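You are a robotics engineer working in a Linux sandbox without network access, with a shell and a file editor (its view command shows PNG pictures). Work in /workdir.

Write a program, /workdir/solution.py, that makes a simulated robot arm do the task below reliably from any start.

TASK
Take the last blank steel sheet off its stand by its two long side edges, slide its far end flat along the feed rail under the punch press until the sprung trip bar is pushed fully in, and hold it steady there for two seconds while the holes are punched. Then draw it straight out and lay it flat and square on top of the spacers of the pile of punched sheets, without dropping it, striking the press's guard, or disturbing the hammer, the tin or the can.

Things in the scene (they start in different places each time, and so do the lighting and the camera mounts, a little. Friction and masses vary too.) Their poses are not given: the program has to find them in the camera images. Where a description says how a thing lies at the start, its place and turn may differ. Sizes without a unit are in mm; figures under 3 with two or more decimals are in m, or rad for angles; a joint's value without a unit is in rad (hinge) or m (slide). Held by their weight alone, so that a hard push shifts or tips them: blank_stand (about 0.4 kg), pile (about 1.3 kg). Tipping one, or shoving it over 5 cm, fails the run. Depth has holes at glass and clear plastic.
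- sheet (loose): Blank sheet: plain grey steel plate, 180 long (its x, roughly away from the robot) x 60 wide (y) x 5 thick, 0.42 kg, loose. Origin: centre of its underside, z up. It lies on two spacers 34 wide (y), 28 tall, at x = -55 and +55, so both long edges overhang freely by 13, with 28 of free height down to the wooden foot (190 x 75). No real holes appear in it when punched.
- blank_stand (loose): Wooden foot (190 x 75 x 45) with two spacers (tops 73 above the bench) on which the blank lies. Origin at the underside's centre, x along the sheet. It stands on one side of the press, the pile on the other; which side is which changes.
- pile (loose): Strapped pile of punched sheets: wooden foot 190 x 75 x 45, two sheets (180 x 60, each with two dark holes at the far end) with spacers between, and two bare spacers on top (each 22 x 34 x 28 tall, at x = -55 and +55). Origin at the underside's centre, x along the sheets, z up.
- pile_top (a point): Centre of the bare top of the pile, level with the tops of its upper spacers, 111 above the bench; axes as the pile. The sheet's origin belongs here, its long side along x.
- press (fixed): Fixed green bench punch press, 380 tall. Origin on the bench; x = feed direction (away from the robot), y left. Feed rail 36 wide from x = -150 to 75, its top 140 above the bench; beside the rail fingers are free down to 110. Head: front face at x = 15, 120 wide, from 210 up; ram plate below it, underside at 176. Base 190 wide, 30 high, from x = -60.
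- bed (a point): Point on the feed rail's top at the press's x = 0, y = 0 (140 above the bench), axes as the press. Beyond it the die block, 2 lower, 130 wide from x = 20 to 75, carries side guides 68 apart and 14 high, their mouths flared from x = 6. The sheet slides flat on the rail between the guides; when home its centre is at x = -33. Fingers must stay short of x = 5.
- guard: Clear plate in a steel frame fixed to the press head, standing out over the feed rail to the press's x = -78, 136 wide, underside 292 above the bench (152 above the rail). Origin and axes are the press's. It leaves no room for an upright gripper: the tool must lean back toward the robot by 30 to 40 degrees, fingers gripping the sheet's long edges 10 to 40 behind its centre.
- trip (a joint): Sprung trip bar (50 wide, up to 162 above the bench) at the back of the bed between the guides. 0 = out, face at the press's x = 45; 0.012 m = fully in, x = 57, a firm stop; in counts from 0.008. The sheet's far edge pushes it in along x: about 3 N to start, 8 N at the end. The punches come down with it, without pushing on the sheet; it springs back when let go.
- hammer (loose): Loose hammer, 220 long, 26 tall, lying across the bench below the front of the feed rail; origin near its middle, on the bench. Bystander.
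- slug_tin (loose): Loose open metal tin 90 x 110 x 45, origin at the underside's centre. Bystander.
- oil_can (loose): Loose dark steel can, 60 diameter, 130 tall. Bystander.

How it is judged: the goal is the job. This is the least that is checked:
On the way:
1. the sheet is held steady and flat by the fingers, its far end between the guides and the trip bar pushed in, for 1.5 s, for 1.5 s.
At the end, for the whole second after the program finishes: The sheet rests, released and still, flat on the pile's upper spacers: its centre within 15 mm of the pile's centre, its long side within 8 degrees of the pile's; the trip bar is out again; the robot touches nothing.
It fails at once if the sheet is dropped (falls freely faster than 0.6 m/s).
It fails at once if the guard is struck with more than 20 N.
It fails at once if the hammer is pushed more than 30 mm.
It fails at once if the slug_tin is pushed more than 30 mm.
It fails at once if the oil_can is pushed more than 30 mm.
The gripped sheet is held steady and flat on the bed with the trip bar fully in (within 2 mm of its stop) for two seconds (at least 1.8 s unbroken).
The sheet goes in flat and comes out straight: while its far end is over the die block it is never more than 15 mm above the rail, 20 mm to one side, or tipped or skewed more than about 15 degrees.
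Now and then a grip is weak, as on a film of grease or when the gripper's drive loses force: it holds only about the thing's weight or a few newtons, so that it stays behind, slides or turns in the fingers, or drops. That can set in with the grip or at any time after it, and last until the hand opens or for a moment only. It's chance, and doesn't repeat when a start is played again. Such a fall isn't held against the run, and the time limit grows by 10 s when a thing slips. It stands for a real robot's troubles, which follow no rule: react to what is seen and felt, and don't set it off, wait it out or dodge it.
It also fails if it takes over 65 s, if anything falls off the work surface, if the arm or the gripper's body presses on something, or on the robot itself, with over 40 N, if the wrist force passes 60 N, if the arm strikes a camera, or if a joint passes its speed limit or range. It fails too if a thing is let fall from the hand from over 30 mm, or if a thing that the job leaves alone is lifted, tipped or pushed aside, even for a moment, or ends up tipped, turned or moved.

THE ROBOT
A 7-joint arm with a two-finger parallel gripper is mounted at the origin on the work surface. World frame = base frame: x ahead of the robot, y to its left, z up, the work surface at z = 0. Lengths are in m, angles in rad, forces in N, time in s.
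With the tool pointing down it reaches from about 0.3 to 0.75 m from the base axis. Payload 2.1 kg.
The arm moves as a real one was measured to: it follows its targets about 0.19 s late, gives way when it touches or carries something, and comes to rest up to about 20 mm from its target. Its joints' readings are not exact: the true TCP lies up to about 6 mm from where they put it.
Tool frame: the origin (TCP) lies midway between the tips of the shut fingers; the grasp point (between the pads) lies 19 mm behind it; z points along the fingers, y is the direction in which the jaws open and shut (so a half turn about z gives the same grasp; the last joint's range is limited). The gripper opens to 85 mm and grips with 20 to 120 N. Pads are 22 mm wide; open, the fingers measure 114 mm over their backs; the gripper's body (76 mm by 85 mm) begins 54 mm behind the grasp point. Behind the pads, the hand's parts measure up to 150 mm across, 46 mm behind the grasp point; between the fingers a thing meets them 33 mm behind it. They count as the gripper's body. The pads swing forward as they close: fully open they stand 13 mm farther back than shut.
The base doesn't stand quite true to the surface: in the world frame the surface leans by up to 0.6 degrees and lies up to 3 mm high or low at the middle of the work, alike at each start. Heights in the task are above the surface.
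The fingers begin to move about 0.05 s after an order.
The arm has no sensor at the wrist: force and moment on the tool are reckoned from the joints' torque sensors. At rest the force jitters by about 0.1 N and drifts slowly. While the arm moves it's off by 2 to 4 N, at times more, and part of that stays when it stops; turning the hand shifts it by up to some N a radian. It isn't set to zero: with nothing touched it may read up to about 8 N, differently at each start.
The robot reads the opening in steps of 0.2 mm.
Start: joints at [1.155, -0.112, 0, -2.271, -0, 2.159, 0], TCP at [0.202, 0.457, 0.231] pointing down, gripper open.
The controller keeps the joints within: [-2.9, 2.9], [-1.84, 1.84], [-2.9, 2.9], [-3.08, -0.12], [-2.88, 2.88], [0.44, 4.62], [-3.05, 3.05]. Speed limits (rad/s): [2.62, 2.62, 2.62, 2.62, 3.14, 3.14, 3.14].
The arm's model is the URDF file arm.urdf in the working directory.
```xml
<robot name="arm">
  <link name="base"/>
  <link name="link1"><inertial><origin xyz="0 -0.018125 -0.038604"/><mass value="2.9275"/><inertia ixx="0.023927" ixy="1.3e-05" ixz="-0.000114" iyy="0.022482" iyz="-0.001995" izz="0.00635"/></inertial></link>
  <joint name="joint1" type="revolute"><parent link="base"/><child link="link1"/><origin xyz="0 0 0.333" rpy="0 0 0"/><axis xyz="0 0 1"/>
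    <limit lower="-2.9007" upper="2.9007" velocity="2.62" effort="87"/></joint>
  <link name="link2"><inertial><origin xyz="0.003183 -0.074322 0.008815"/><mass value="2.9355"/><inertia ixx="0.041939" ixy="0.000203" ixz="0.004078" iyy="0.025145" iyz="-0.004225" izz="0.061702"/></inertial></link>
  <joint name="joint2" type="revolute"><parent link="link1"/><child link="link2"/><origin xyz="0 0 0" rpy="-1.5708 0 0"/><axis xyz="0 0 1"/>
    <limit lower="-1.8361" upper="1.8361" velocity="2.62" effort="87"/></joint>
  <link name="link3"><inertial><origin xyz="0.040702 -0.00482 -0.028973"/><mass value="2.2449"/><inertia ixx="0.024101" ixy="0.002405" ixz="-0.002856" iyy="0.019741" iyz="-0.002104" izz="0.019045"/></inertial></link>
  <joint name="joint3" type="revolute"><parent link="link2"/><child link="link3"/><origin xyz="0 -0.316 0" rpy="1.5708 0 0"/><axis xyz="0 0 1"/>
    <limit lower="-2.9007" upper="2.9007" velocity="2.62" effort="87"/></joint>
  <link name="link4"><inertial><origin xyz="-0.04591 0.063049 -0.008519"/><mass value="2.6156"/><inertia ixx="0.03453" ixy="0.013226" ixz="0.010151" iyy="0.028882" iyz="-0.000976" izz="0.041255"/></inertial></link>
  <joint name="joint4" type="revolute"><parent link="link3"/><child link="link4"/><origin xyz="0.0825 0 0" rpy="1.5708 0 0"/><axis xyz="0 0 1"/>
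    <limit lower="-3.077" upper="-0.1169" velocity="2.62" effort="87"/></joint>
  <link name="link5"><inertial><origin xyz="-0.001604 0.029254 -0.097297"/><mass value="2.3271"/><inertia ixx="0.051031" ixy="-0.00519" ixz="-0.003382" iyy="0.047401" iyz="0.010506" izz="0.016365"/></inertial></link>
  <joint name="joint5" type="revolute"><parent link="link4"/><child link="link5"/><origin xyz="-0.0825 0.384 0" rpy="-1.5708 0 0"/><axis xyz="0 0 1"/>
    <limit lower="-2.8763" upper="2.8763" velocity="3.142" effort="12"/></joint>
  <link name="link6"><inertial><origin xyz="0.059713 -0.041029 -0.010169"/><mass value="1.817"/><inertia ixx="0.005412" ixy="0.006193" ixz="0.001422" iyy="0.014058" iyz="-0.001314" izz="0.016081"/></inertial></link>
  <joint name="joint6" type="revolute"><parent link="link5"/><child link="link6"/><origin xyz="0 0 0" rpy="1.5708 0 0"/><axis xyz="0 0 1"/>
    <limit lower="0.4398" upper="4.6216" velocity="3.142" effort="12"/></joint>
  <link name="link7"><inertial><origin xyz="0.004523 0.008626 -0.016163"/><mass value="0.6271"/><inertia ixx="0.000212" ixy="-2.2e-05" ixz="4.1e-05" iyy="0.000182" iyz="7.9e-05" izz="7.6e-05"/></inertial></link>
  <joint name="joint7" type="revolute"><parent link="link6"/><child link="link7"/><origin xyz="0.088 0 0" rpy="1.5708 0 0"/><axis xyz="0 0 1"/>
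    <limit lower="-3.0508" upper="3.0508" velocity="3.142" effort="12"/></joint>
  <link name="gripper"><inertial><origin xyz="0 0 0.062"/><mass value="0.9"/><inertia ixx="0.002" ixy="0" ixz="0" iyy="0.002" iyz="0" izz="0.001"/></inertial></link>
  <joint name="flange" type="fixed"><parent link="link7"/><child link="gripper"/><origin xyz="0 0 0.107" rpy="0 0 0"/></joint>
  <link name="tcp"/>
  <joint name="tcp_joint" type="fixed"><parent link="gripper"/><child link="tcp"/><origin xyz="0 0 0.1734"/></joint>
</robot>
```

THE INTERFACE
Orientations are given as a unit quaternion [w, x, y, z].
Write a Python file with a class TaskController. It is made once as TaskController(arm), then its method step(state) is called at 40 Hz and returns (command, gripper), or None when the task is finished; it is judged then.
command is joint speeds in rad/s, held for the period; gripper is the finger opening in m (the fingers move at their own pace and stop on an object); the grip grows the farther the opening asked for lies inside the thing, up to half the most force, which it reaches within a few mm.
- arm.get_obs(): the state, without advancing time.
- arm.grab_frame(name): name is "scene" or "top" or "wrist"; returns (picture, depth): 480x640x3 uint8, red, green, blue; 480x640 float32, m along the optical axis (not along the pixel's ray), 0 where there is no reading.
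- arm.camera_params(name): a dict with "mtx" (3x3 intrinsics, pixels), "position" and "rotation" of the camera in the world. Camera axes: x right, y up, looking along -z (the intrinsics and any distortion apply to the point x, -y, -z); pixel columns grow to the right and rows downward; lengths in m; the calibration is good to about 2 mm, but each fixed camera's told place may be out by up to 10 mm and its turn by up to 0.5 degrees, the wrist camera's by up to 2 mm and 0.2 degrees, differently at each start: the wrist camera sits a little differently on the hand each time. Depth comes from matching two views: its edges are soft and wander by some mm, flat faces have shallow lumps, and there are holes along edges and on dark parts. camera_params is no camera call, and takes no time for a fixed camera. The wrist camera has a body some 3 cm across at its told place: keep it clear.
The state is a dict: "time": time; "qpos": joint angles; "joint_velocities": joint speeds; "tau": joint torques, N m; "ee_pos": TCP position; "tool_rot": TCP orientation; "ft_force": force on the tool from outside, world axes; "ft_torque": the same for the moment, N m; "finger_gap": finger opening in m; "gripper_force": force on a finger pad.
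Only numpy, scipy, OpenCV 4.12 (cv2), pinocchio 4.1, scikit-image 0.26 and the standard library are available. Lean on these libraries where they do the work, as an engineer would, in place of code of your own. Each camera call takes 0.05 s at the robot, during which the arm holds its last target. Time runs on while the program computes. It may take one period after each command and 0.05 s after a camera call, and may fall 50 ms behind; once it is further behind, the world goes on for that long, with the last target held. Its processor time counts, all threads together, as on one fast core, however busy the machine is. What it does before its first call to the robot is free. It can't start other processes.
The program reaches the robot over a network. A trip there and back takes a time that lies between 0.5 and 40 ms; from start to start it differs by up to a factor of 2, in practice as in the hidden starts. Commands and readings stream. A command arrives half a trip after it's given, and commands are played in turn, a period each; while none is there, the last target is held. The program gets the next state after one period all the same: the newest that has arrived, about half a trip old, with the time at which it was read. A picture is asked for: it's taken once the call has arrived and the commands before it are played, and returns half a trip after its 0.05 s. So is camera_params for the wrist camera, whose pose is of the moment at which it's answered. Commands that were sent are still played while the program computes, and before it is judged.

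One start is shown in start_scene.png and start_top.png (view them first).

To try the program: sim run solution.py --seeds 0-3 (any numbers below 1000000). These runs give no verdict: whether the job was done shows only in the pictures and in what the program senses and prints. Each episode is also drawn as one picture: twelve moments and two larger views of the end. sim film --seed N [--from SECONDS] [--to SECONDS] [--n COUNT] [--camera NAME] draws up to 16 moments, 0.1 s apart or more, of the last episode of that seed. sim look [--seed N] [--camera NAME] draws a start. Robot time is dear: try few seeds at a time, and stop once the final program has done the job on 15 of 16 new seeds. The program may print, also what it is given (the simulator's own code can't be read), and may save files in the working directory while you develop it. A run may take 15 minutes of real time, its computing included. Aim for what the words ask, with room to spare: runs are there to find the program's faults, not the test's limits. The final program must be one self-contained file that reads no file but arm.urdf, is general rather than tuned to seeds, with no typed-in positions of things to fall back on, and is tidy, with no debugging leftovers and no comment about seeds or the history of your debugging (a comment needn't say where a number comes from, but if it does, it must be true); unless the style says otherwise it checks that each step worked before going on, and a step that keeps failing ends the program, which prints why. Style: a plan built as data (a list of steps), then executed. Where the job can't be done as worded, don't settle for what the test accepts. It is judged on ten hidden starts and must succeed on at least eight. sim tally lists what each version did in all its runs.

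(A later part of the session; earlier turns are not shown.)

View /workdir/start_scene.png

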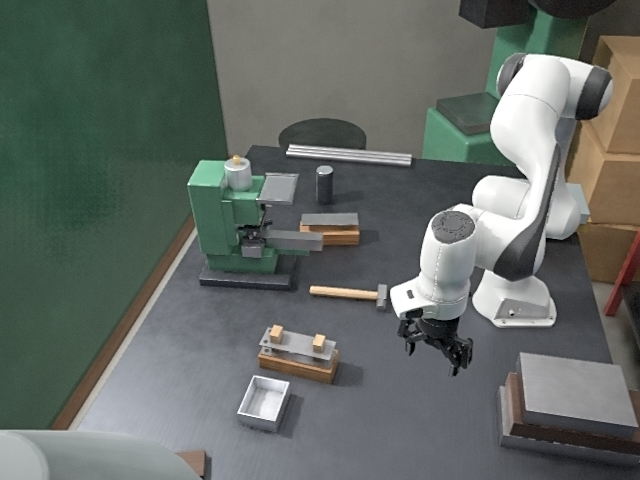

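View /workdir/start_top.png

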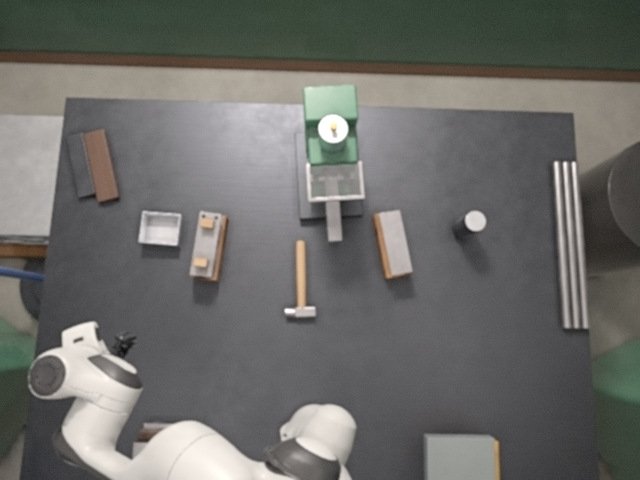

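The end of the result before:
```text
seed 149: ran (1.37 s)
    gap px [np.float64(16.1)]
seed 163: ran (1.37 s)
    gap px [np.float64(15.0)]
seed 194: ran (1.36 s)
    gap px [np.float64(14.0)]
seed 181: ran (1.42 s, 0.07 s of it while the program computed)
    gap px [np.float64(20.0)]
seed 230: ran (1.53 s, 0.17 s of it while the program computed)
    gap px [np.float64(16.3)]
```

```bash
cd /workdir && cat solution.py
```

```bash
cd /workdir && sim run solution.py --seeds 300-303
```

```text
"""Feed a blank steel sheet into a bench punch press, then stack it on the pile.

The job is a list of steps (PLAN, at the end of the file). Each step is a generator that
yields once per control period and raises Fault when its check fails. After a fault the
program finds out where the sheet is. A step that returns such a finding replaces the rest
of the plan with the matching list in RECOVERY.

Units are m, rad, N and s. Poses are pinocchio SE3 in the world frame unless named otherwise.
"""
from collections import Counter, deque, namedtuple
from contextlib import suppress
from itertools import product

import cv2
import numpy as np
import pinocchio as pin
from scipy import ndimage
from scipy.interpolate import CubicSpline

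DT = 0.025

# The things. The "bed" frame lies on the rail's top at the press's origin.
SHEET_LENGTH, SHEET_WIDTH, SHEET_THICKNESS = 0.180, 0.060, 0.005
SHEET_WEIGHT = 0.42 * 9.81
STAND_HEIGHT, PILE_HEIGHT, SPACER_HEIGHT, SPACER_X = 0.073, 0.111, 0.028, 0.055
FOOT_LENGTH, FOOT_WIDTH = 0.190, 0.075
RAIL_HEIGHT, RAIL_WIDTH, RAIL_FRONT = 0.140, 0.036, 0.150
HOME_X = -0.033         # the sheet's centre on the bed with the trip bar at its stop
TRIP_TRAVEL = 0.012
ENTRY_X = -0.103        # the sheet's centre on the bed with its far end short of the guides
PRESS_BOXES = np.array([            # lowest and highest corners, bed frame
    [(-0.078, -0.068, 0.152), (0.015, 0.068, 0.165)],       # guard
    [(0.015, -0.065, -0.140), (0.200, 0.065, 0.240)],       # die block, head and column
    [(-0.150, -0.018, -0.030), (0.075, 0.018, 0.000)]])     # rail

# The grip.
LEAN = np.radians(37)
GRIP_BEHIND = 0.027     # from the sheet's centre
PAD_DEPTH = 0.020       # how far behind the TCP the sheet crosses the pads
OPEN, LOOSE, SHUT = 0.071, 0.0594, 0.045        # LOOSE still holds the sheet, but lets it be turned
HAND_BOXES = np.array([             # lowest and highest corners, tool frame, with the fingers OPEN
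    [(-0.016, -0.055, -0.050), (0.016, -0.035, -0.010)],    # the fingers
    [(-0.016, 0.035, -0.050), (0.016, 0.055, -0.010)],
    [(-0.020, -0.075, -0.120), (0.020, 0.075, -0.046)],     # their links
    [(-0.105, -0.047, -0.175), (0.042, 0.047, -0.110)]])    # the body and the camera

# The job.
HOVER = 0.085           # carrying height over a support: clears a sheet that has tipped in the fingers
STOP_FORCE = 3.0        # a rise in force, without motion, that tells the trip bar's stop from its spring
HOLD_TIME = 2.3
BUMP_FORCE = 16.0
MAX_FAILURES = 3        # of any one step


class Fault(Exception):
    """A step's check failed."""


def require(condition, reason):
    if not condition:
        raise Fault(reason)


# ---------------------------------------------------------------------------- geometry

def pose(x=0.0, y=0.0, z=0.0, yaw=0.0, pitch=0.0, roll=0.0):
    return pin.SE3(pin.rpy.rpyToMatrix(roll, pitch, yaw), np.array([x, y, z], float))


def raised(frame, height):
    return pose(z=height) * frame


def yaw_of(frame):
    return np.arctan2(frame.rotation[1, 0], frame.rotation[0, 0])


def tilt_of(frame):
    return np.arccos(np.clip(frame.rotation[2, 2], -1, 1))


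def pose_error(goal, frame):
    """The shift and the turn, in world axes, that take frame to goal."""
    return np.r_[goal.translation - frame.translation, pin.log3(goal.rotation @ frame.rotation.T)]


def local(points, frame):
    return (points - frame.translation.astype(np.float32)) @ frame.rotation.astype(np.float32)


def grip_pose(behind, lean, depth):
    """The tool in the frame of the sheet that it holds."""
    return pose(-behind, 0, SHEET_THICKNESS / 2, pitch=-lean, roll=np.pi) * pose(z=depth)


GRIP = grip_pose(GRIP_BEHIND, LEAN, PAD_DEPTH)


# ---------------------------------------------------------------------------- vision

EDGE_LOSS = 0.0005      # soft depth edges shrink a face a little


class Camera:
    def __init__(self, arm, name):
        self.arm, self.name = arm, name
        params = arm.camera_params(name)
        mtx = params["mtx"]
        rows, cols = np.mgrid[:480, :640]
        self.rays = np.dstack([(cols - mtx[0, 2]) / mtx[0, 0], (mtx[1, 2] - rows) / mtx[1, 1],
                               -np.ones(rows.shape)]).astype(np.float32)
        self.told_pose = pin.SE3(pin.Quaternion(*params["rotation"]).normalized().matrix(),
                                 np.asarray(params["position"], float))

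    def cloud(self, camera_pose):
        """An image of points; pixels without a reading are NaN."""
        depth = self.arm.grab_frame(self.name)[1]
        points = self.rays * np.where(depth > 0, depth, np.float32(np.nan))[..., None]
        return cv2.transform(points, camera_pose.homogeneous[:3])


def in_box(points, *half_sizes):
    return np.logical_and.reduce([abs(points[..., i]) < h for i, h in enumerate(half_sizes)])


def fit_plane(points, frame, tolerances):
    """Lift and tip frame onto the plane that most of the points lie in."""
    require(len(points) > 50, "no flat face in sight")
    p = local(points, frame).astype(float)
    design = np.c_[p[:, :2], np.ones(len(p))]
    plane = np.array([0, 0, np.median(p[:, 2])])
    for tolerance in tolerances:
        near = abs(design @ plane - p[:, 2]) < tolerance
        plane = np.linalg.lstsq(design[near], p[near, 2], rcond=None)[0]
    turn = pin.Quaternion.FromTwoVectors(np.array([0, 0, 1.0]), np.r_[-plane[:2], 1])
    return frame * pin.SE3(turn.matrix(), np.array([0, 0, plane[2]]))


def bounding_rectangle(points):
    """Centre, length, width and heading (away from the robot) of points seen along z."""
    centre, (length, width), angle = cv2.minAreaRect(np.ascontiguousarray(points[:, :2], np.float32))
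    if length < width:
        length, width, angle = width, length, angle + 90
    return np.array(centre), length, width, np.radians((angle + 90) % 180 - 90)


def regions(mask, min_pixels):
    labels, _ = ndimage.label(mask)
    sizes = np.bincount(labels.ravel())
    return [labels == i for i in np.flatnonzero(sizes >= min_pixels) if i > 0]


def survey_bench(cloud):
    """Rough poses of the stand's top, the bed and the pile's top, from the overhead cloud."""
    ahead = in_box(local(cloud, pose(x=0.62)), 0.32, 0.55)      # the arm's working area
    bench = fit_plane(cloud[ahead & (abs(cloud[..., 2]) < 0.04)][::7], pose(), (0.02, 0.01, 0.006))
    height = cv2.medianBlur(np.where(ahead, local(cloud, bench)[..., 2], 0).astype(np.float32), 3)

    def layer(low, high, min_pixels):
        mask = ndimage.binary_opening((height > low) & (height < high), np.ones((3, 3)))
        return regions(mask & ahead, min_pixels)

    heads = layer(0.27, 0.42, 1000)
    require(heads, "the press is not in sight")
    head = np.median(cloud[max(heads, key=np.sum)][:, :2], axis=0)
    rails = []
    for region in layer(RAIL_HEIGHT - 0.015, RAIL_HEIGHT + 0.015, 100):
        centre, length, width, _ = bounding_rectangle(cloud[region])
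        if length > 0.065 and width < 0.048 and np.linalg.norm(head - centre) < 0.27:
            dx, dy = head - centre
            rails.append(pose(*centre, RAIL_HEIGHT, np.arctan2(dy, dx)) * pose(RAIL_FRONT - length / 2))
    require(len(rails) == 1, "the feed rail is not in sight")

    stacks = []
    for region in layer(STAND_HEIGHT - 0.008, PILE_HEIGHT + 0.012, 500):
        centre, length, width, yaw = bounding_rectangle(cloud[region])
        if abs(length - SHEET_LENGTH) < 0.03 and abs(width - SHEET_WIDTH) < 0.025:
            stacks.append((np.percentile(height[region], 95), pose(*centre, yaw=yaw)))
    require(len(stacks) == 2, "the stand and the pile are not both in sight")
    (_, stand), (_, pile) = sorted(stacks, key=lambda stack: stack[0])
    return {"stand": raised(stand, STAND_HEIGHT), "bed": rails[0], "pile": raised(pile, PILE_HEIGHT)}


def fit_plate(cloud, guess, length, width):
    """The pose of a rectangular top face near guess, from its plane, long edges and near end."""
    slice_length = 0.006
    seeds = in_box(local(cloud, guess), length / 2, width / 2 + 0.02, 0.015)
    frame = fit_plane(cloud[seeds][::5], guess, (0.006, 0.003, 0.0015))
    flat = in_box(local(cloud, frame), length / 2 + 0.05, width / 2 + 0.05, 0.0015).astype(np.uint8)
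    kernel = np.ones((3, 3), np.uint8)
    flat &= cv2.morphologyEx(cv2.morphologyEx(flat, cv2.MORPH_CLOSE, kernel), cv2.MORPH_OPEN, kernel)
    faces = regions(flat, 1000)
    require(faces, "no flat face in sight")
    points = cloud[max(faces, key=lambda face: (face & seeds).sum())]
    frame = fit_plane(points[::5], frame, (0.005,))
    slices = np.arange(1, int(length / slice_length) - 1)
    for _ in range(2):
        x, y, _ = local(points, frame).T
        start = np.percentile(x, 0.2)
        labels = ((x - start) / slice_length).astype(int)
        right, left = ndimage.extrema(y, labels, slices)[:2]
        whole = abs(left - right - width + 0.002) < 0.004
        require(whole.sum() >= len(slices) / 3, "the face in sight has the wrong outline")
        slope, offset = np.polyfit(start + (slices[whole] + 0.5) * slice_length, (left + right)[whole] / 2, 1)
        frame = frame * pose(y=offset, yaw=np.arctan(slope))
    x, y, _ = local(points, frame).T
    near_end = np.median(ndimage.minimum(x, (10 * (y / width + 0.5)).astype(int), np.arange(2, 8)))
    return frame * pose(near_end - EDGE_LOSS + length / 2)


def fit_sheet(cloud, guess):
    top = pose(z=SHEET_THICKNESS)
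    return fit_plate(cloud, guess * top, SHEET_LENGTH, SHEET_WIDTH) * top.inverse()


def fit_bed(cloud, guess):
    middle = pose(-RAIL_FRONT / 2)
    return fit_plate(cloud, guess * middle, RAIL_FRONT, RAIL_WIDTH) * middle.inverse()


def fit_empty_stand(cloud, guess):
    below = pose(z=-SPACER_HEIGHT)
    return fit_plate(cloud, guess * below, FOOT_LENGTH, FOOT_WIDTH) * below.inverse()


def fit_pile(cloud, guess):
    below = pose(z=-SPACER_HEIGHT)
    top = fit_plate(cloud, guess * below, SHEET_LENGTH, SHEET_WIDTH) * below.inverse()
    for x in (-SPACER_X, SPACER_X):
        require(in_box(local(cloud, top * pose(x)), 0.011, 0.017, 0.003).sum() > 100,
                "the pile's spacers are not in sight")
    return top


def along_edges(p):
    """Which points lie where a sheet overhangs the rail or the spacers, short of the pads."""
    return abs(abs(p[..., 1]) - 0.0235) < 0.0025


def fit_sheet_on(cloud, support):
    """The pose of a sheet that lies about straight on a support, however far along it."""
    p = local(cloud, support * pose(z=SHEET_THICKNESS))
    x = p[along_edges(p) & in_box(p, 0.22, 0.03, 0.003), 0]
    require(len(x) > 200, "no sheet lies there")
    return fit_sheet(cloud, support * pose(np.percentile(x, 1) + SHEET_LENGTH / 2))


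def fit_held_sheet(cloud, camera):
    """The pose of the sheet between the pads, however it has turned; all in the tool frame."""
    pads = pose(z=-PAD_DEPTH)
    p = local(cloud, pads)
    palm = (p[..., 2] < -0.028) & (abs(p[..., 0]) < 0.028)
    p = p[along_edges(p) & in_box(p, 0.15, 0.03, 0.15) & ~palm]
    # The points vote for the lean and the offset of the face; the face must pass near the pads.
    leans = np.radians(np.arange(-30, 85, 1.5))
    offsets = np.linspace(-0.026, 0.026, 53)
    heights = np.outer(np.sin(leans), p[:, 0]) - np.outer(np.cos(leans), p[:, 2])
    votes = np.array([np.convolve(np.histogram(h, 53, (-0.0265, 0.0265))[0], np.ones(3), "same") for h in heights])
    votes *= 1 - 8 * abs(offsets)
    require(votes.max() > 50, "the sheet is not in sight between the fingers")
    row, column = np.unravel_index(votes.argmax(), votes.shape)
    face = pads * pose(pitch=-leans[row], roll=np.pi).inverse() * pose(z=offsets[column])
    x, _, z = local(p, pads.inverse() * face).T
    near_end, far_end = np.percentile(x[abs(z) < 0.003], (1, 99.7))
    camera_height = face.actInv(camera.translation)[2]
    if camera_height < -0.015:      # tipped so far that the underside shows and the near end is in the palm
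        return face * pose(far_end - SHEET_LENGTH / 2)
    seen_at = np.interp(camera_height, (-0.01, 0.01), (0, SHEET_THICKNESS))
    sheet = face * pose(near_end + SHEET_LENGTH / 2, 0, -seen_at)
    if camera_height > 0.035:
        with suppress(Fault):
            return fit_sheet(cloud, sheet)
    return sheet


def short_of_home(cloud, sheet):
    """How far a sheet on the rail is from home, by the length of rail that shows behind it."""
    p = local(cloud, sheet * pose(-SHEET_LENGTH / 2 - 0.03))
    on_rail = ndimage.binary_opening(in_box(p, 0.03, 0.010, 0.0015), np.ones((3, 3)))
    require(on_rail.sum() > 500, "the rail is not in sight behind the sheet")
    rail_front = np.percentile(p[on_rail, 0], 0.2) - SHEET_LENGTH / 2 - 0.03 - EDGE_LOSS
    return HOME_X + RAIL_FRONT + rail_front


def find_sheets(cloud, camera):
    """The poses of all flat faces in sight that have the sheet's outline."""
    nearness = -1 / local(cloud, camera)[..., 2]        # linear in the pixels across a plane
    valid = np.isfinite(nearness).astype(np.float32)
    fine, coarse = (cv2.GaussianBlur(np.nan_to_num(nearness), (0, 0), sigma)
                    / (cv2.GaussianBlur(valid, (0, 0), sigma) + 1e-6) for sigma in (1.5, 3.0))
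    edges = cv2.dilate((abs(fine - coarse) > 0.0004 * fine ** 2).astype(np.uint8), np.ones((5, 5)))
    sheets = []
    for region in regions(edges == 0, 1500):
        points = cloud[region & (valid > 0)][::3]
        if len(points) < 300:
            continue
        frame = fit_plane(points, pose(*points.mean(axis=0)), (0.1, 0.005))
        centre, length, width, yaw = bounding_rectangle(local(points, frame))
        if SHEET_LENGTH - 0.03 < length < SHEET_LENGTH + 0.005 and 0.03 < width < SHEET_WIDTH + 0.003:
            with suppress(Fault):
                sheets.append(fit_sheet(cloud, frame * pose(*centre, -SHEET_THICKNESS, yaw)))
    return sheets


def room_for_hand(cloud, seen_from, tool):
    """Whether the hand fits in at a tool pose, by a cloud that was taken with the tool at seen_from."""
    cloud = cloud[::2, ::2]
    own = in_box(local(cloud, seen_from * pose(z=-0.08)), 0.035, 0.085, 0.085)
    p = local(cloud, tool)
    inside = np.logical_or.reduce([((p > low) & (p < high)).all(axis=-1) for low, high in HAND_BOXES])
    return not ndimage.binary_erosion(inside & ~ndimage.binary_dilation(own, iterations=3), np.ones((2, 3))).any()


# ---------------------------------------------------------------------------- the arm

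class Kinematics:
    """With the elbow up, the leaned tool sits at a singularity; so the elbow is kept out to a side."""

    ELBOW_LEFT = np.array([1.2 - np.pi, -1.25, np.pi - 1.4, -2.4, 1.8, 2.3, -1.3])
    MIRROR = np.array([-1, 1, -1, 1, -1, 1, -1])
    BALLS = [       # joint, centre, radius: a rough hull of the forearm and the hand
        (5, (0, 0, -0.22), 0.06), (5, (0, 0.03, -0.16), 0.05), (5, (0, 0.07, -0.10), 0.04),
        (5, (0, 0.08, -0.05), 0.045), (5, (0, 0.075, 0), 0.055), (6, (0, 0, 0), 0.055),
        (6, (0.088, 0.03, 0), 0.05), (6, (0.088, -0.01, 0), 0.05), (7, (0, 0, 0.07), 0.046),
< truncated lines 325-694 >
...right = (min(self.kin.clearance(self.kin.posture(tool, side), bed) for tool in work)
                       for side in (True, False))
        side = np.sign(bed.actInv(self.tool().translation)[1])
        staging = bed * pose(-0.14, 0.24 * side, 0.09, pitch=-LEAN, roll=np.pi)
        goal = self.kin.posture(staging, elbow_left=left > min(right, 0.05))
        yield from self.follow(plan_swing(self.kin, self.servo.q, goal))

    def look_at(self, place, fit):
        yield from self.travel(self.places[place] * self.VIEWS[place])
        self.places[place] = fit(self.wrist_cloud(), self.places[place])

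    def look_at_blank(self):
        yield from self.travel(self.places["stand"] * self.VIEWS["stand"])
        cloud = self.wrist_cloud()
        self.sheet = fit_sheet(cloud, self.places["stand"])
        if not self.handled:
            self.places["stand"] = self.sheet
        return None if room_for_hand(cloud, self.tool(), self.sheet * GRIP) else "hemmed in"

    def grip(self):
        goal = self.sheet * GRIP
        above = max(self.tool().translation[2] - goal.translation[2], 0) * 0.6
        yield from self.move(raised(goal, above), goal, acceleration=0.4)
        yield from self.settle(0.001)
        yield from self.close_fingers()
        off = self.held * GRIP
        require(np.linalg.norm(off.translation) < 0.008 and tilt_of(off) < np.radians(3), "the sheet is gripped askew")

    def lift(self):
        self.bear_weight(True)
        self.servo.yield_along()
        yield from self.move(raised(self.reference(), 0.018), acceleration=0.4)
        yield from self.settle()
        self.check_grip()

    def carry_to(self, place):
        yield from self.travel(raised(self.spot(place), HOVER) * self.held.inverse())
        self.check_grip()

    def lay_on(self, place):
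        goal = self.spot(place) * self.held.inverse()
        yield from self.move(raised(goal, 0.005), acceleration=0.5)
        yield from self.settle(0.0015)
        require((yield from self.touch_down(goal)), "nothing is felt under the sheet")
        self.rest_on_support()
        yield from self.pause(0.1)
        self.check_grip()

    def slide_to(self, x):
        """Slide the sheet, straight on the rail, until its centre is at x."""
        bed = self.places["bed"]
        now, _, z = bed.actInv((self.reference() * self.held).translation)
        yield from self.move(*(bed * pose(at, 0, z) * self.held.inverse() for at in (now, x)), acceleration=0.2)

    def feed(self):
        """Slide the sheet up to the trip bar, and push that in until its stop is felt."""
        yield from self.slide_to(HOME_X - TRIP_TRAVEL - 0.004)
        self.slide_force += self.push(8)
        trace = []

        def at_stop():
            x = self.on_bed().translation[0]
            require(x < HOME_X + 0.004, "the fingers slide along the sheet")
            trace.append((x, self.push()))
            before = max((force for at, force in trace if at < x - 0.0007), default=np.inf)
            return x > HOME_X - 0.004 and self.push() > max(before, 5) + STOP_FORCE

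        along = self.places["bed"].rotation[:, 0]
        felt = yield from self.creep(along * (TRIP_TRAVEL + 0.009), 0.012, at_stop)
        require(felt, "the trip bar's stop is not felt")
        # Leaning on the stop makes the arm chatter: only balance the spring, and let friction do the rest.
        self.servo.freeze(np.array(self.state["qpos"]))
        for _ in range(3):
            yield from self.pause(0.6)
            if np.std(np.array(self.forces) @ along) < 1.0:
                break
            self.servo.wrench[:3] -= 1.5 * along

    def hold(self):
        start, start_push = self.on_bed(), self.push(8)
        require(tilt_of(start) < np.radians(3), "the sheet does not lie flat on the bed")
        for _ in range(round(HOLD_TIME / DT)):
            yield from self.tick()
            moved = np.linalg.norm(self.on_bed().translation - start.translation)
            require(moved < 0.001 and self.push(12) > start_push - 3, "the sheet gives way while it is held")
        cloud = self.wrist.cloud(self.mount)
        self.held = fit_held_sheet(cloud, self.mount)
        short = short_of_home(cloud, self.held)
        require(short < 0.0015, f"the sheet is {1000 * short:.1f} mm short of home")
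        self.punched = True

    def draw_out(self):
        self.rest_on_support()
        yield from self.slide_to(ENTRY_X)
        yield from self.settle()
        self.check_grip()

    def let_go(self):
        yield from self.open_fingers()
        here = self.reference()
        yield from self.move(raised(here, 0.035), raised(here, 0.06) * pose(z=-0.015))
        yield from self.settle()

    def inspect_pile(self):
        yield
        self.sheet = fit_sheet(self.wrist_cloud(), self.places["pile"])
        require(self.lies_on("pile", self.sheet), "the sheet does not lie square on the pile")
        off = self.places["pile"].inverse() * self.sheet
        print(f"The sheet lies on the pile, {1000 * np.linalg.norm(off.translation[:2]):.1f} mm "
              f"and {abs(np.degrees(yaw_of(off))):.1f} degrees off.")

    # ---- the steps of recovery

    def take_stock(self):
        """Stop, and find out where the sheet is; returns the words for it that RECOVERY uses."""
        self.servo.let_up(np.array(self.state["qpos"]))
        self.servo.yield_along()
        self.held = None
        yield from self.pause(0.3)
        wanted = ("bed", "pile" if self.punched else "stand")
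        place = min(wanted, key=lambda name: abs(self.places[name].actInv(self.tool().translation)[1]))
        if self.opening < SHEET_WIDTH and self.gripping():
            with suppress(Fault):
                self.held = self.see_held()
                return ("on " if self.lies_on(place, self.tool() * self.held) else "over ") + place
        yield from self.open_fingers()
        try:
            self.sheet = fit_sheet_on(self.wrist_cloud(), self.places[place])
        except Fault:
            yield from self.search()
        return next(("on " + name for name in wanted if self.lies_on(name, self.sheet)), "astray")

    def search(self):
        """Look down on the bench, first where the sheet was lost, then to either side."""
        bed, pile = self.places["bed"], self.places["pile"]
        lost_y = bed.actInv(self.tool().translation)[1]
        yield from self.move(raised(self.reference(), 0.025))
        for x, y, lean in ((-0.19, 0, 0.3), (-0.14, 0, 0.55), (-0.19, 0.13, 0.3), (-0.19, -0.13, 0.3)):
            yield from self.travel(bed * pose(x, np.clip(lost_y + y, -0.35, 0.35), 0.09, pitch=-lean, roll=np.pi))
            for sheet in find_sheets(self.wrist_cloud(), self.tool() * self.mount):
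                off = pile.actInv(sheet.translation)
                if np.hypot(*off[:2]) > 0.04 or off[2] > -0.015:        # not one of the pile's own
                    self.sheet = sheet
                    return
        raise Fault("the sheet is nowhere in sight")

    def stand_in(self):
        """Let the pile's top serve as the stand: it is higher, and on the other side of the press."""
        yield
        require(self.places["stand"] is not self.places["pile"], "there is no room for the hand on the pile either")
        self.places["stand"] = self.places["pile"]

    def check_stand(self):
        """A falling sheet may have shifted the stand; if the stand is hidden, its old pose stays."""
        yield
        with suppress(Fault):
            stand = fit_empty_stand(self.wrist_cloud(), self.places["stand"])
            if 0.005 < np.linalg.norm(stand.translation - self.places["stand"].translation) < 0.04:
                self.places["stand"] = stand

    def regrip_on_rail(self):
        """Take the sheet off the trip bar, open the hand, and grip afresh where it lies."""
        bed = self.places["bed"]
        if self.held is not None:
            back = max(self.on_bed().translation[0] - (HOME_X - TRIP_TRAVEL - 0.002), 0)
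            yield from self.move(pose(*(-back * bed.rotation[:, 0])) * self.reference(), acceleration=0.4)
            yield from self.open_fingers()
        else:
            yield from self.travel(bed * self.VIEWS["bed"])
        yield from self.settle()
        self.sheet = fit_sheet_on(self.wrist_cloud(), bed)
        yield from self.grip()
        self.rest_on_support()

    def set_down(self, place):
        """Lay down a sheet that sits anyhow in the fingers; the support turns back one that has tipped."""
        pivot = self.held.actInv(np.array([0, 0, -PAD_DEPTH]))
        lean = np.arctan2(self.held.rotation[2, 0], -self.held.rotation[2, 2])
        tipped = lean - np.clip(lean, -0.1, LEAN + 0.05)
        level = self.held * pose(*pivot, pitch=-tipped) * pose(*-pivot)
        goal = self.spot(place) * level.inverse()
        self.bear_weight(True)
        if np.linalg.norm((goal.translation - self.tool().translation)[:2]) > 0.03:
            yield from self.move(raised(self.reference(), 0.02))
            yield from self.travel(raised(goal, HOVER))
        above = raised(goal, 0.005 + 0.12 * abs(np.sin(tipped)))
        yield from self.move(above, acceleration=0.5)
        if tipped:
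            self.opening = LOOSE
            yield from self.move(raised(goal, 0.001), acceleration=0.2)
        yield from self.touch_down(goal)
        self.rest_on_support()
        self.held = level

    def shallow_grip(self, cloud):
        """A grip with the fingertips, on a sheet that may lie flat on the bench, that the hand has room for."""
        require(tilt_of(self.sheet) < np.radians(40), "the sheet stands too steep to be picked up")
        for lean, behind, turn in product((0, 0.25, 0.5), (0, 0.02, -0.02, 0.04, -0.04), (0, np.pi)):
            # At this depth the pads' lowest corner is level with the sheet's underside.
            depth = 0.007 - 0.011 * np.tan(lean) + SHEET_THICKNESS / 2 / np.cos(lean)
            tool = self.sheet * pose(yaw=turn) * grip_pose(behind, lean, depth)
            try:
                path = plan_path(self.kin, self.servo.q, [raised(tool, 0.14), tool], 5.0)
            except Fault:
                continue
            if (room_for_hand(cloud, self.tool(), tool)
                    and min(self.kin.clearance(q, self.places["bed"]) for q in path[::3]) > 0.008):
                return self.sheet * pose(yaw=turn), grip_pose(behind, lean, depth)
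        raise Fault("the sheet lies where the hand cannot get at it")

    def pick_up(self):
        self.sheet, grip = self.shallow_grip(self.wrist_cloud())
        yield from self.move(raised(self.sheet * grip, 0.14), raised(self.sheet * grip, 0.06))
        yield from self.settle()
        self.sheet = fit_sheet(self.wrist_cloud(), self.sheet)
        goal = self.sheet * grip
        yield from self.move(goal * pose(z=-0.03), goal * pose(z=-0.007), acceleration=0.5)
        yield from self.settle(0.0015)
        if (yield from self.touch_down(goal)):
            self.servo.let_up(np.array(self.state["qpos"]))
            yield from self.move(raised(self.reference(), 0.002))       # the pads swing forward as they close
        yield from self.close_fingers()
        yield from self.lift()
        clear_height = self.places["pile"].translation[2] + 0.025
        yield from self.move(raised(self.reference(), max(clear_height - self.tool().translation[2], 0)))


# ---------------------------------------------------------------------------- the plan

Step = namedtuple("Step", "name action args", defaults=[()])

LOOK = [
    Step("survey the bench", Job.survey),
    Step("swing the elbow out", Job.swing_out),
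    Step("look at the pile", Job.look_at, ("pile", fit_pile)),
    Step("look at the press", Job.look_at, ("bed", fit_bed))]
FETCH = [
    Step("look at the blank", Job.look_at_blank),
    Step("grip the sheet", Job.grip),
    Step("lift it off the stand", Job.lift),
    Step("carry it to the press", Job.carry_to, ("bed",)),
    Step("lay it on the rail", Job.lay_on, ("bed",))]
PUNCH = [
    Step("feed it home", Job.feed),
    Step("hold it for the punch", Job.hold)]
STACK = [
    Step("draw it out", Job.draw_out),
    Step("lift it off the rail", Job.lift),
    Step("carry it to the pile", Job.carry_to, ("pile",)),
    Step("lay it on the pile", Job.lay_on, ("pile",))]
FINISH = [
    Step("let go", Job.let_go),
    Step("inspect the pile", Job.inspect_pile)]

PLAN = LOOK + FETCH + PUNCH + STACK + FINISH

LET_GO = [Step("let go on the stand", Job.let_go)]
REGRIP = [Step("grip afresh on the rail", Job.regrip_on_rail)]
STAND_IN = [Step("use the pile as a stand", Job.stand_in)]
CHECK_STAND = [Step("check the stand", Job.check_stand)]
PICK_UP = [Step("pick the sheet up", Job.pick_up)]
TO_STAND, TO_RAIL, TO_PILE = ([Step(f"set it down on the {place}", Job.set_down, (place,))]
                              for place in ("stand", "bed", "pile"))

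RECOVERY = {        # (where the sheet is, whether it is punched): the rest of the job
    ("on stand", False): LET_GO + FETCH + PUNCH + STACK + FINISH,
    ("over stand", False): TO_STAND + LET_GO + FETCH + PUNCH + STACK + FINISH,
    ("astray", False): CHECK_STAND + PICK_UP + TO_STAND + LET_GO + FETCH + PUNCH + STACK + FINISH,
    ("hemmed in", False): STAND_IN + PICK_UP + TO_STAND + LET_GO + FETCH + PUNCH + STACK + FINISH,
    ("on bed", False): REGRIP + PUNCH + STACK + FINISH,
    ("over bed", False): TO_RAIL + REGRIP + PUNCH + STACK + FINISH,
    ("on bed", True): REGRIP + STACK + FINISH,
    ("over bed", True): TO_RAIL + REGRIP + STACK + FINISH,
    ("on pile", True): FINISH,
    ("over pile", True): TO_PILE + FINISH,
    ("astray", True): PICK_UP + TO_PILE + FINISH}
TAKE_STOCK = Step("find the sheet", Job.take_stock)


def execute(job, plan):
    steps, failures = list(plan), Counter()
    while steps:
        step = steps.pop(0)
        try:
            situation = yield from step.action(job, *step.args)
        except Fault as fault:
            print(f"{job.state['time']:.1f} s, {step.name}: {fault}")
            failures[step.name] += 1
            if failures[step.name] >= MAX_FAILURES:
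                print(f"Giving up: '{step.name}' has failed {MAX_FAILURES} times.")
                return
            steps = [TAKE_STOCK] if job.handled else [step] + steps
        else:
            if situation is not None:
                print(f"{job.state['time']:.1f} s, the sheet is {situation}")
                steps = list(RECOVERY[situation, job.punched])


class TaskController:
    def __init__(self, arm):
        kinematics = Kinematics()
        self.job = Job(arm, kinematics, arm.get_obs())
        self.program = execute(self.job, PLAN)

    def step(self, state):
        self.job.sense(state)
        try:
            next(self.program)
        except StopIteration:
            return None
        return self.job.servo.command(np.array(state["qpos"]), state["joint_velocities"]), self.job.opening
```

```text
seed 300: ran (30.55 s, 0.16 s of it while the program computed)
  peaks (forces smoothed over 0.04 s; joint_speed as a share of its limit): {'wrist_N': 21.41, 'joint_speed': 0.54}
  printed:
    The sheet lies on the pile, 2.7 mm and 0.2 degrees off.
seed 301: ran (30.57 s, 0.11 s of it while the program computed)
  peaks (forces smoothed over 0.04 s; joint_speed as a share of its limit): {'wrist_N': 16.17, 'joint_speed': 0.55}
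  printed:
    The sheet lies on the pile, 2.8 mm and 0.0 degrees off.
seed 302: ran (31.92 s, 0.09 s of it while the program computed)
  peaks (forces smoothed over 0.04 s; joint_speed as a share of its limit): {'wrist_N': 17.82, 'joint_speed': 0.54}
  printed:
    The sheet lies on the pile, 2.3 mm and 0.0 degrees off.
seed 303: ran (30.41 s, 0.1 s of it while the program computed)
  peaks (forces smoothed over 0.04 s; joint_speed as a share of its limit): {'wrist_N': 16.53, 'joint_speed': 0.54}
  printed:
    The sheet lies on the pile, 2.4 mm and 0.0 degrees off.
seed 300 drawn, picture: /workdir/pics/film_60_300.png
seed 301 drawn, picture: /workdir/pics/film_60_301.png
seed 302 drawn, picture: /workdir/pics/film_60_302.png
seed 303 drawn, picture: /workdir/pics/film_60_303.png
4 run
```

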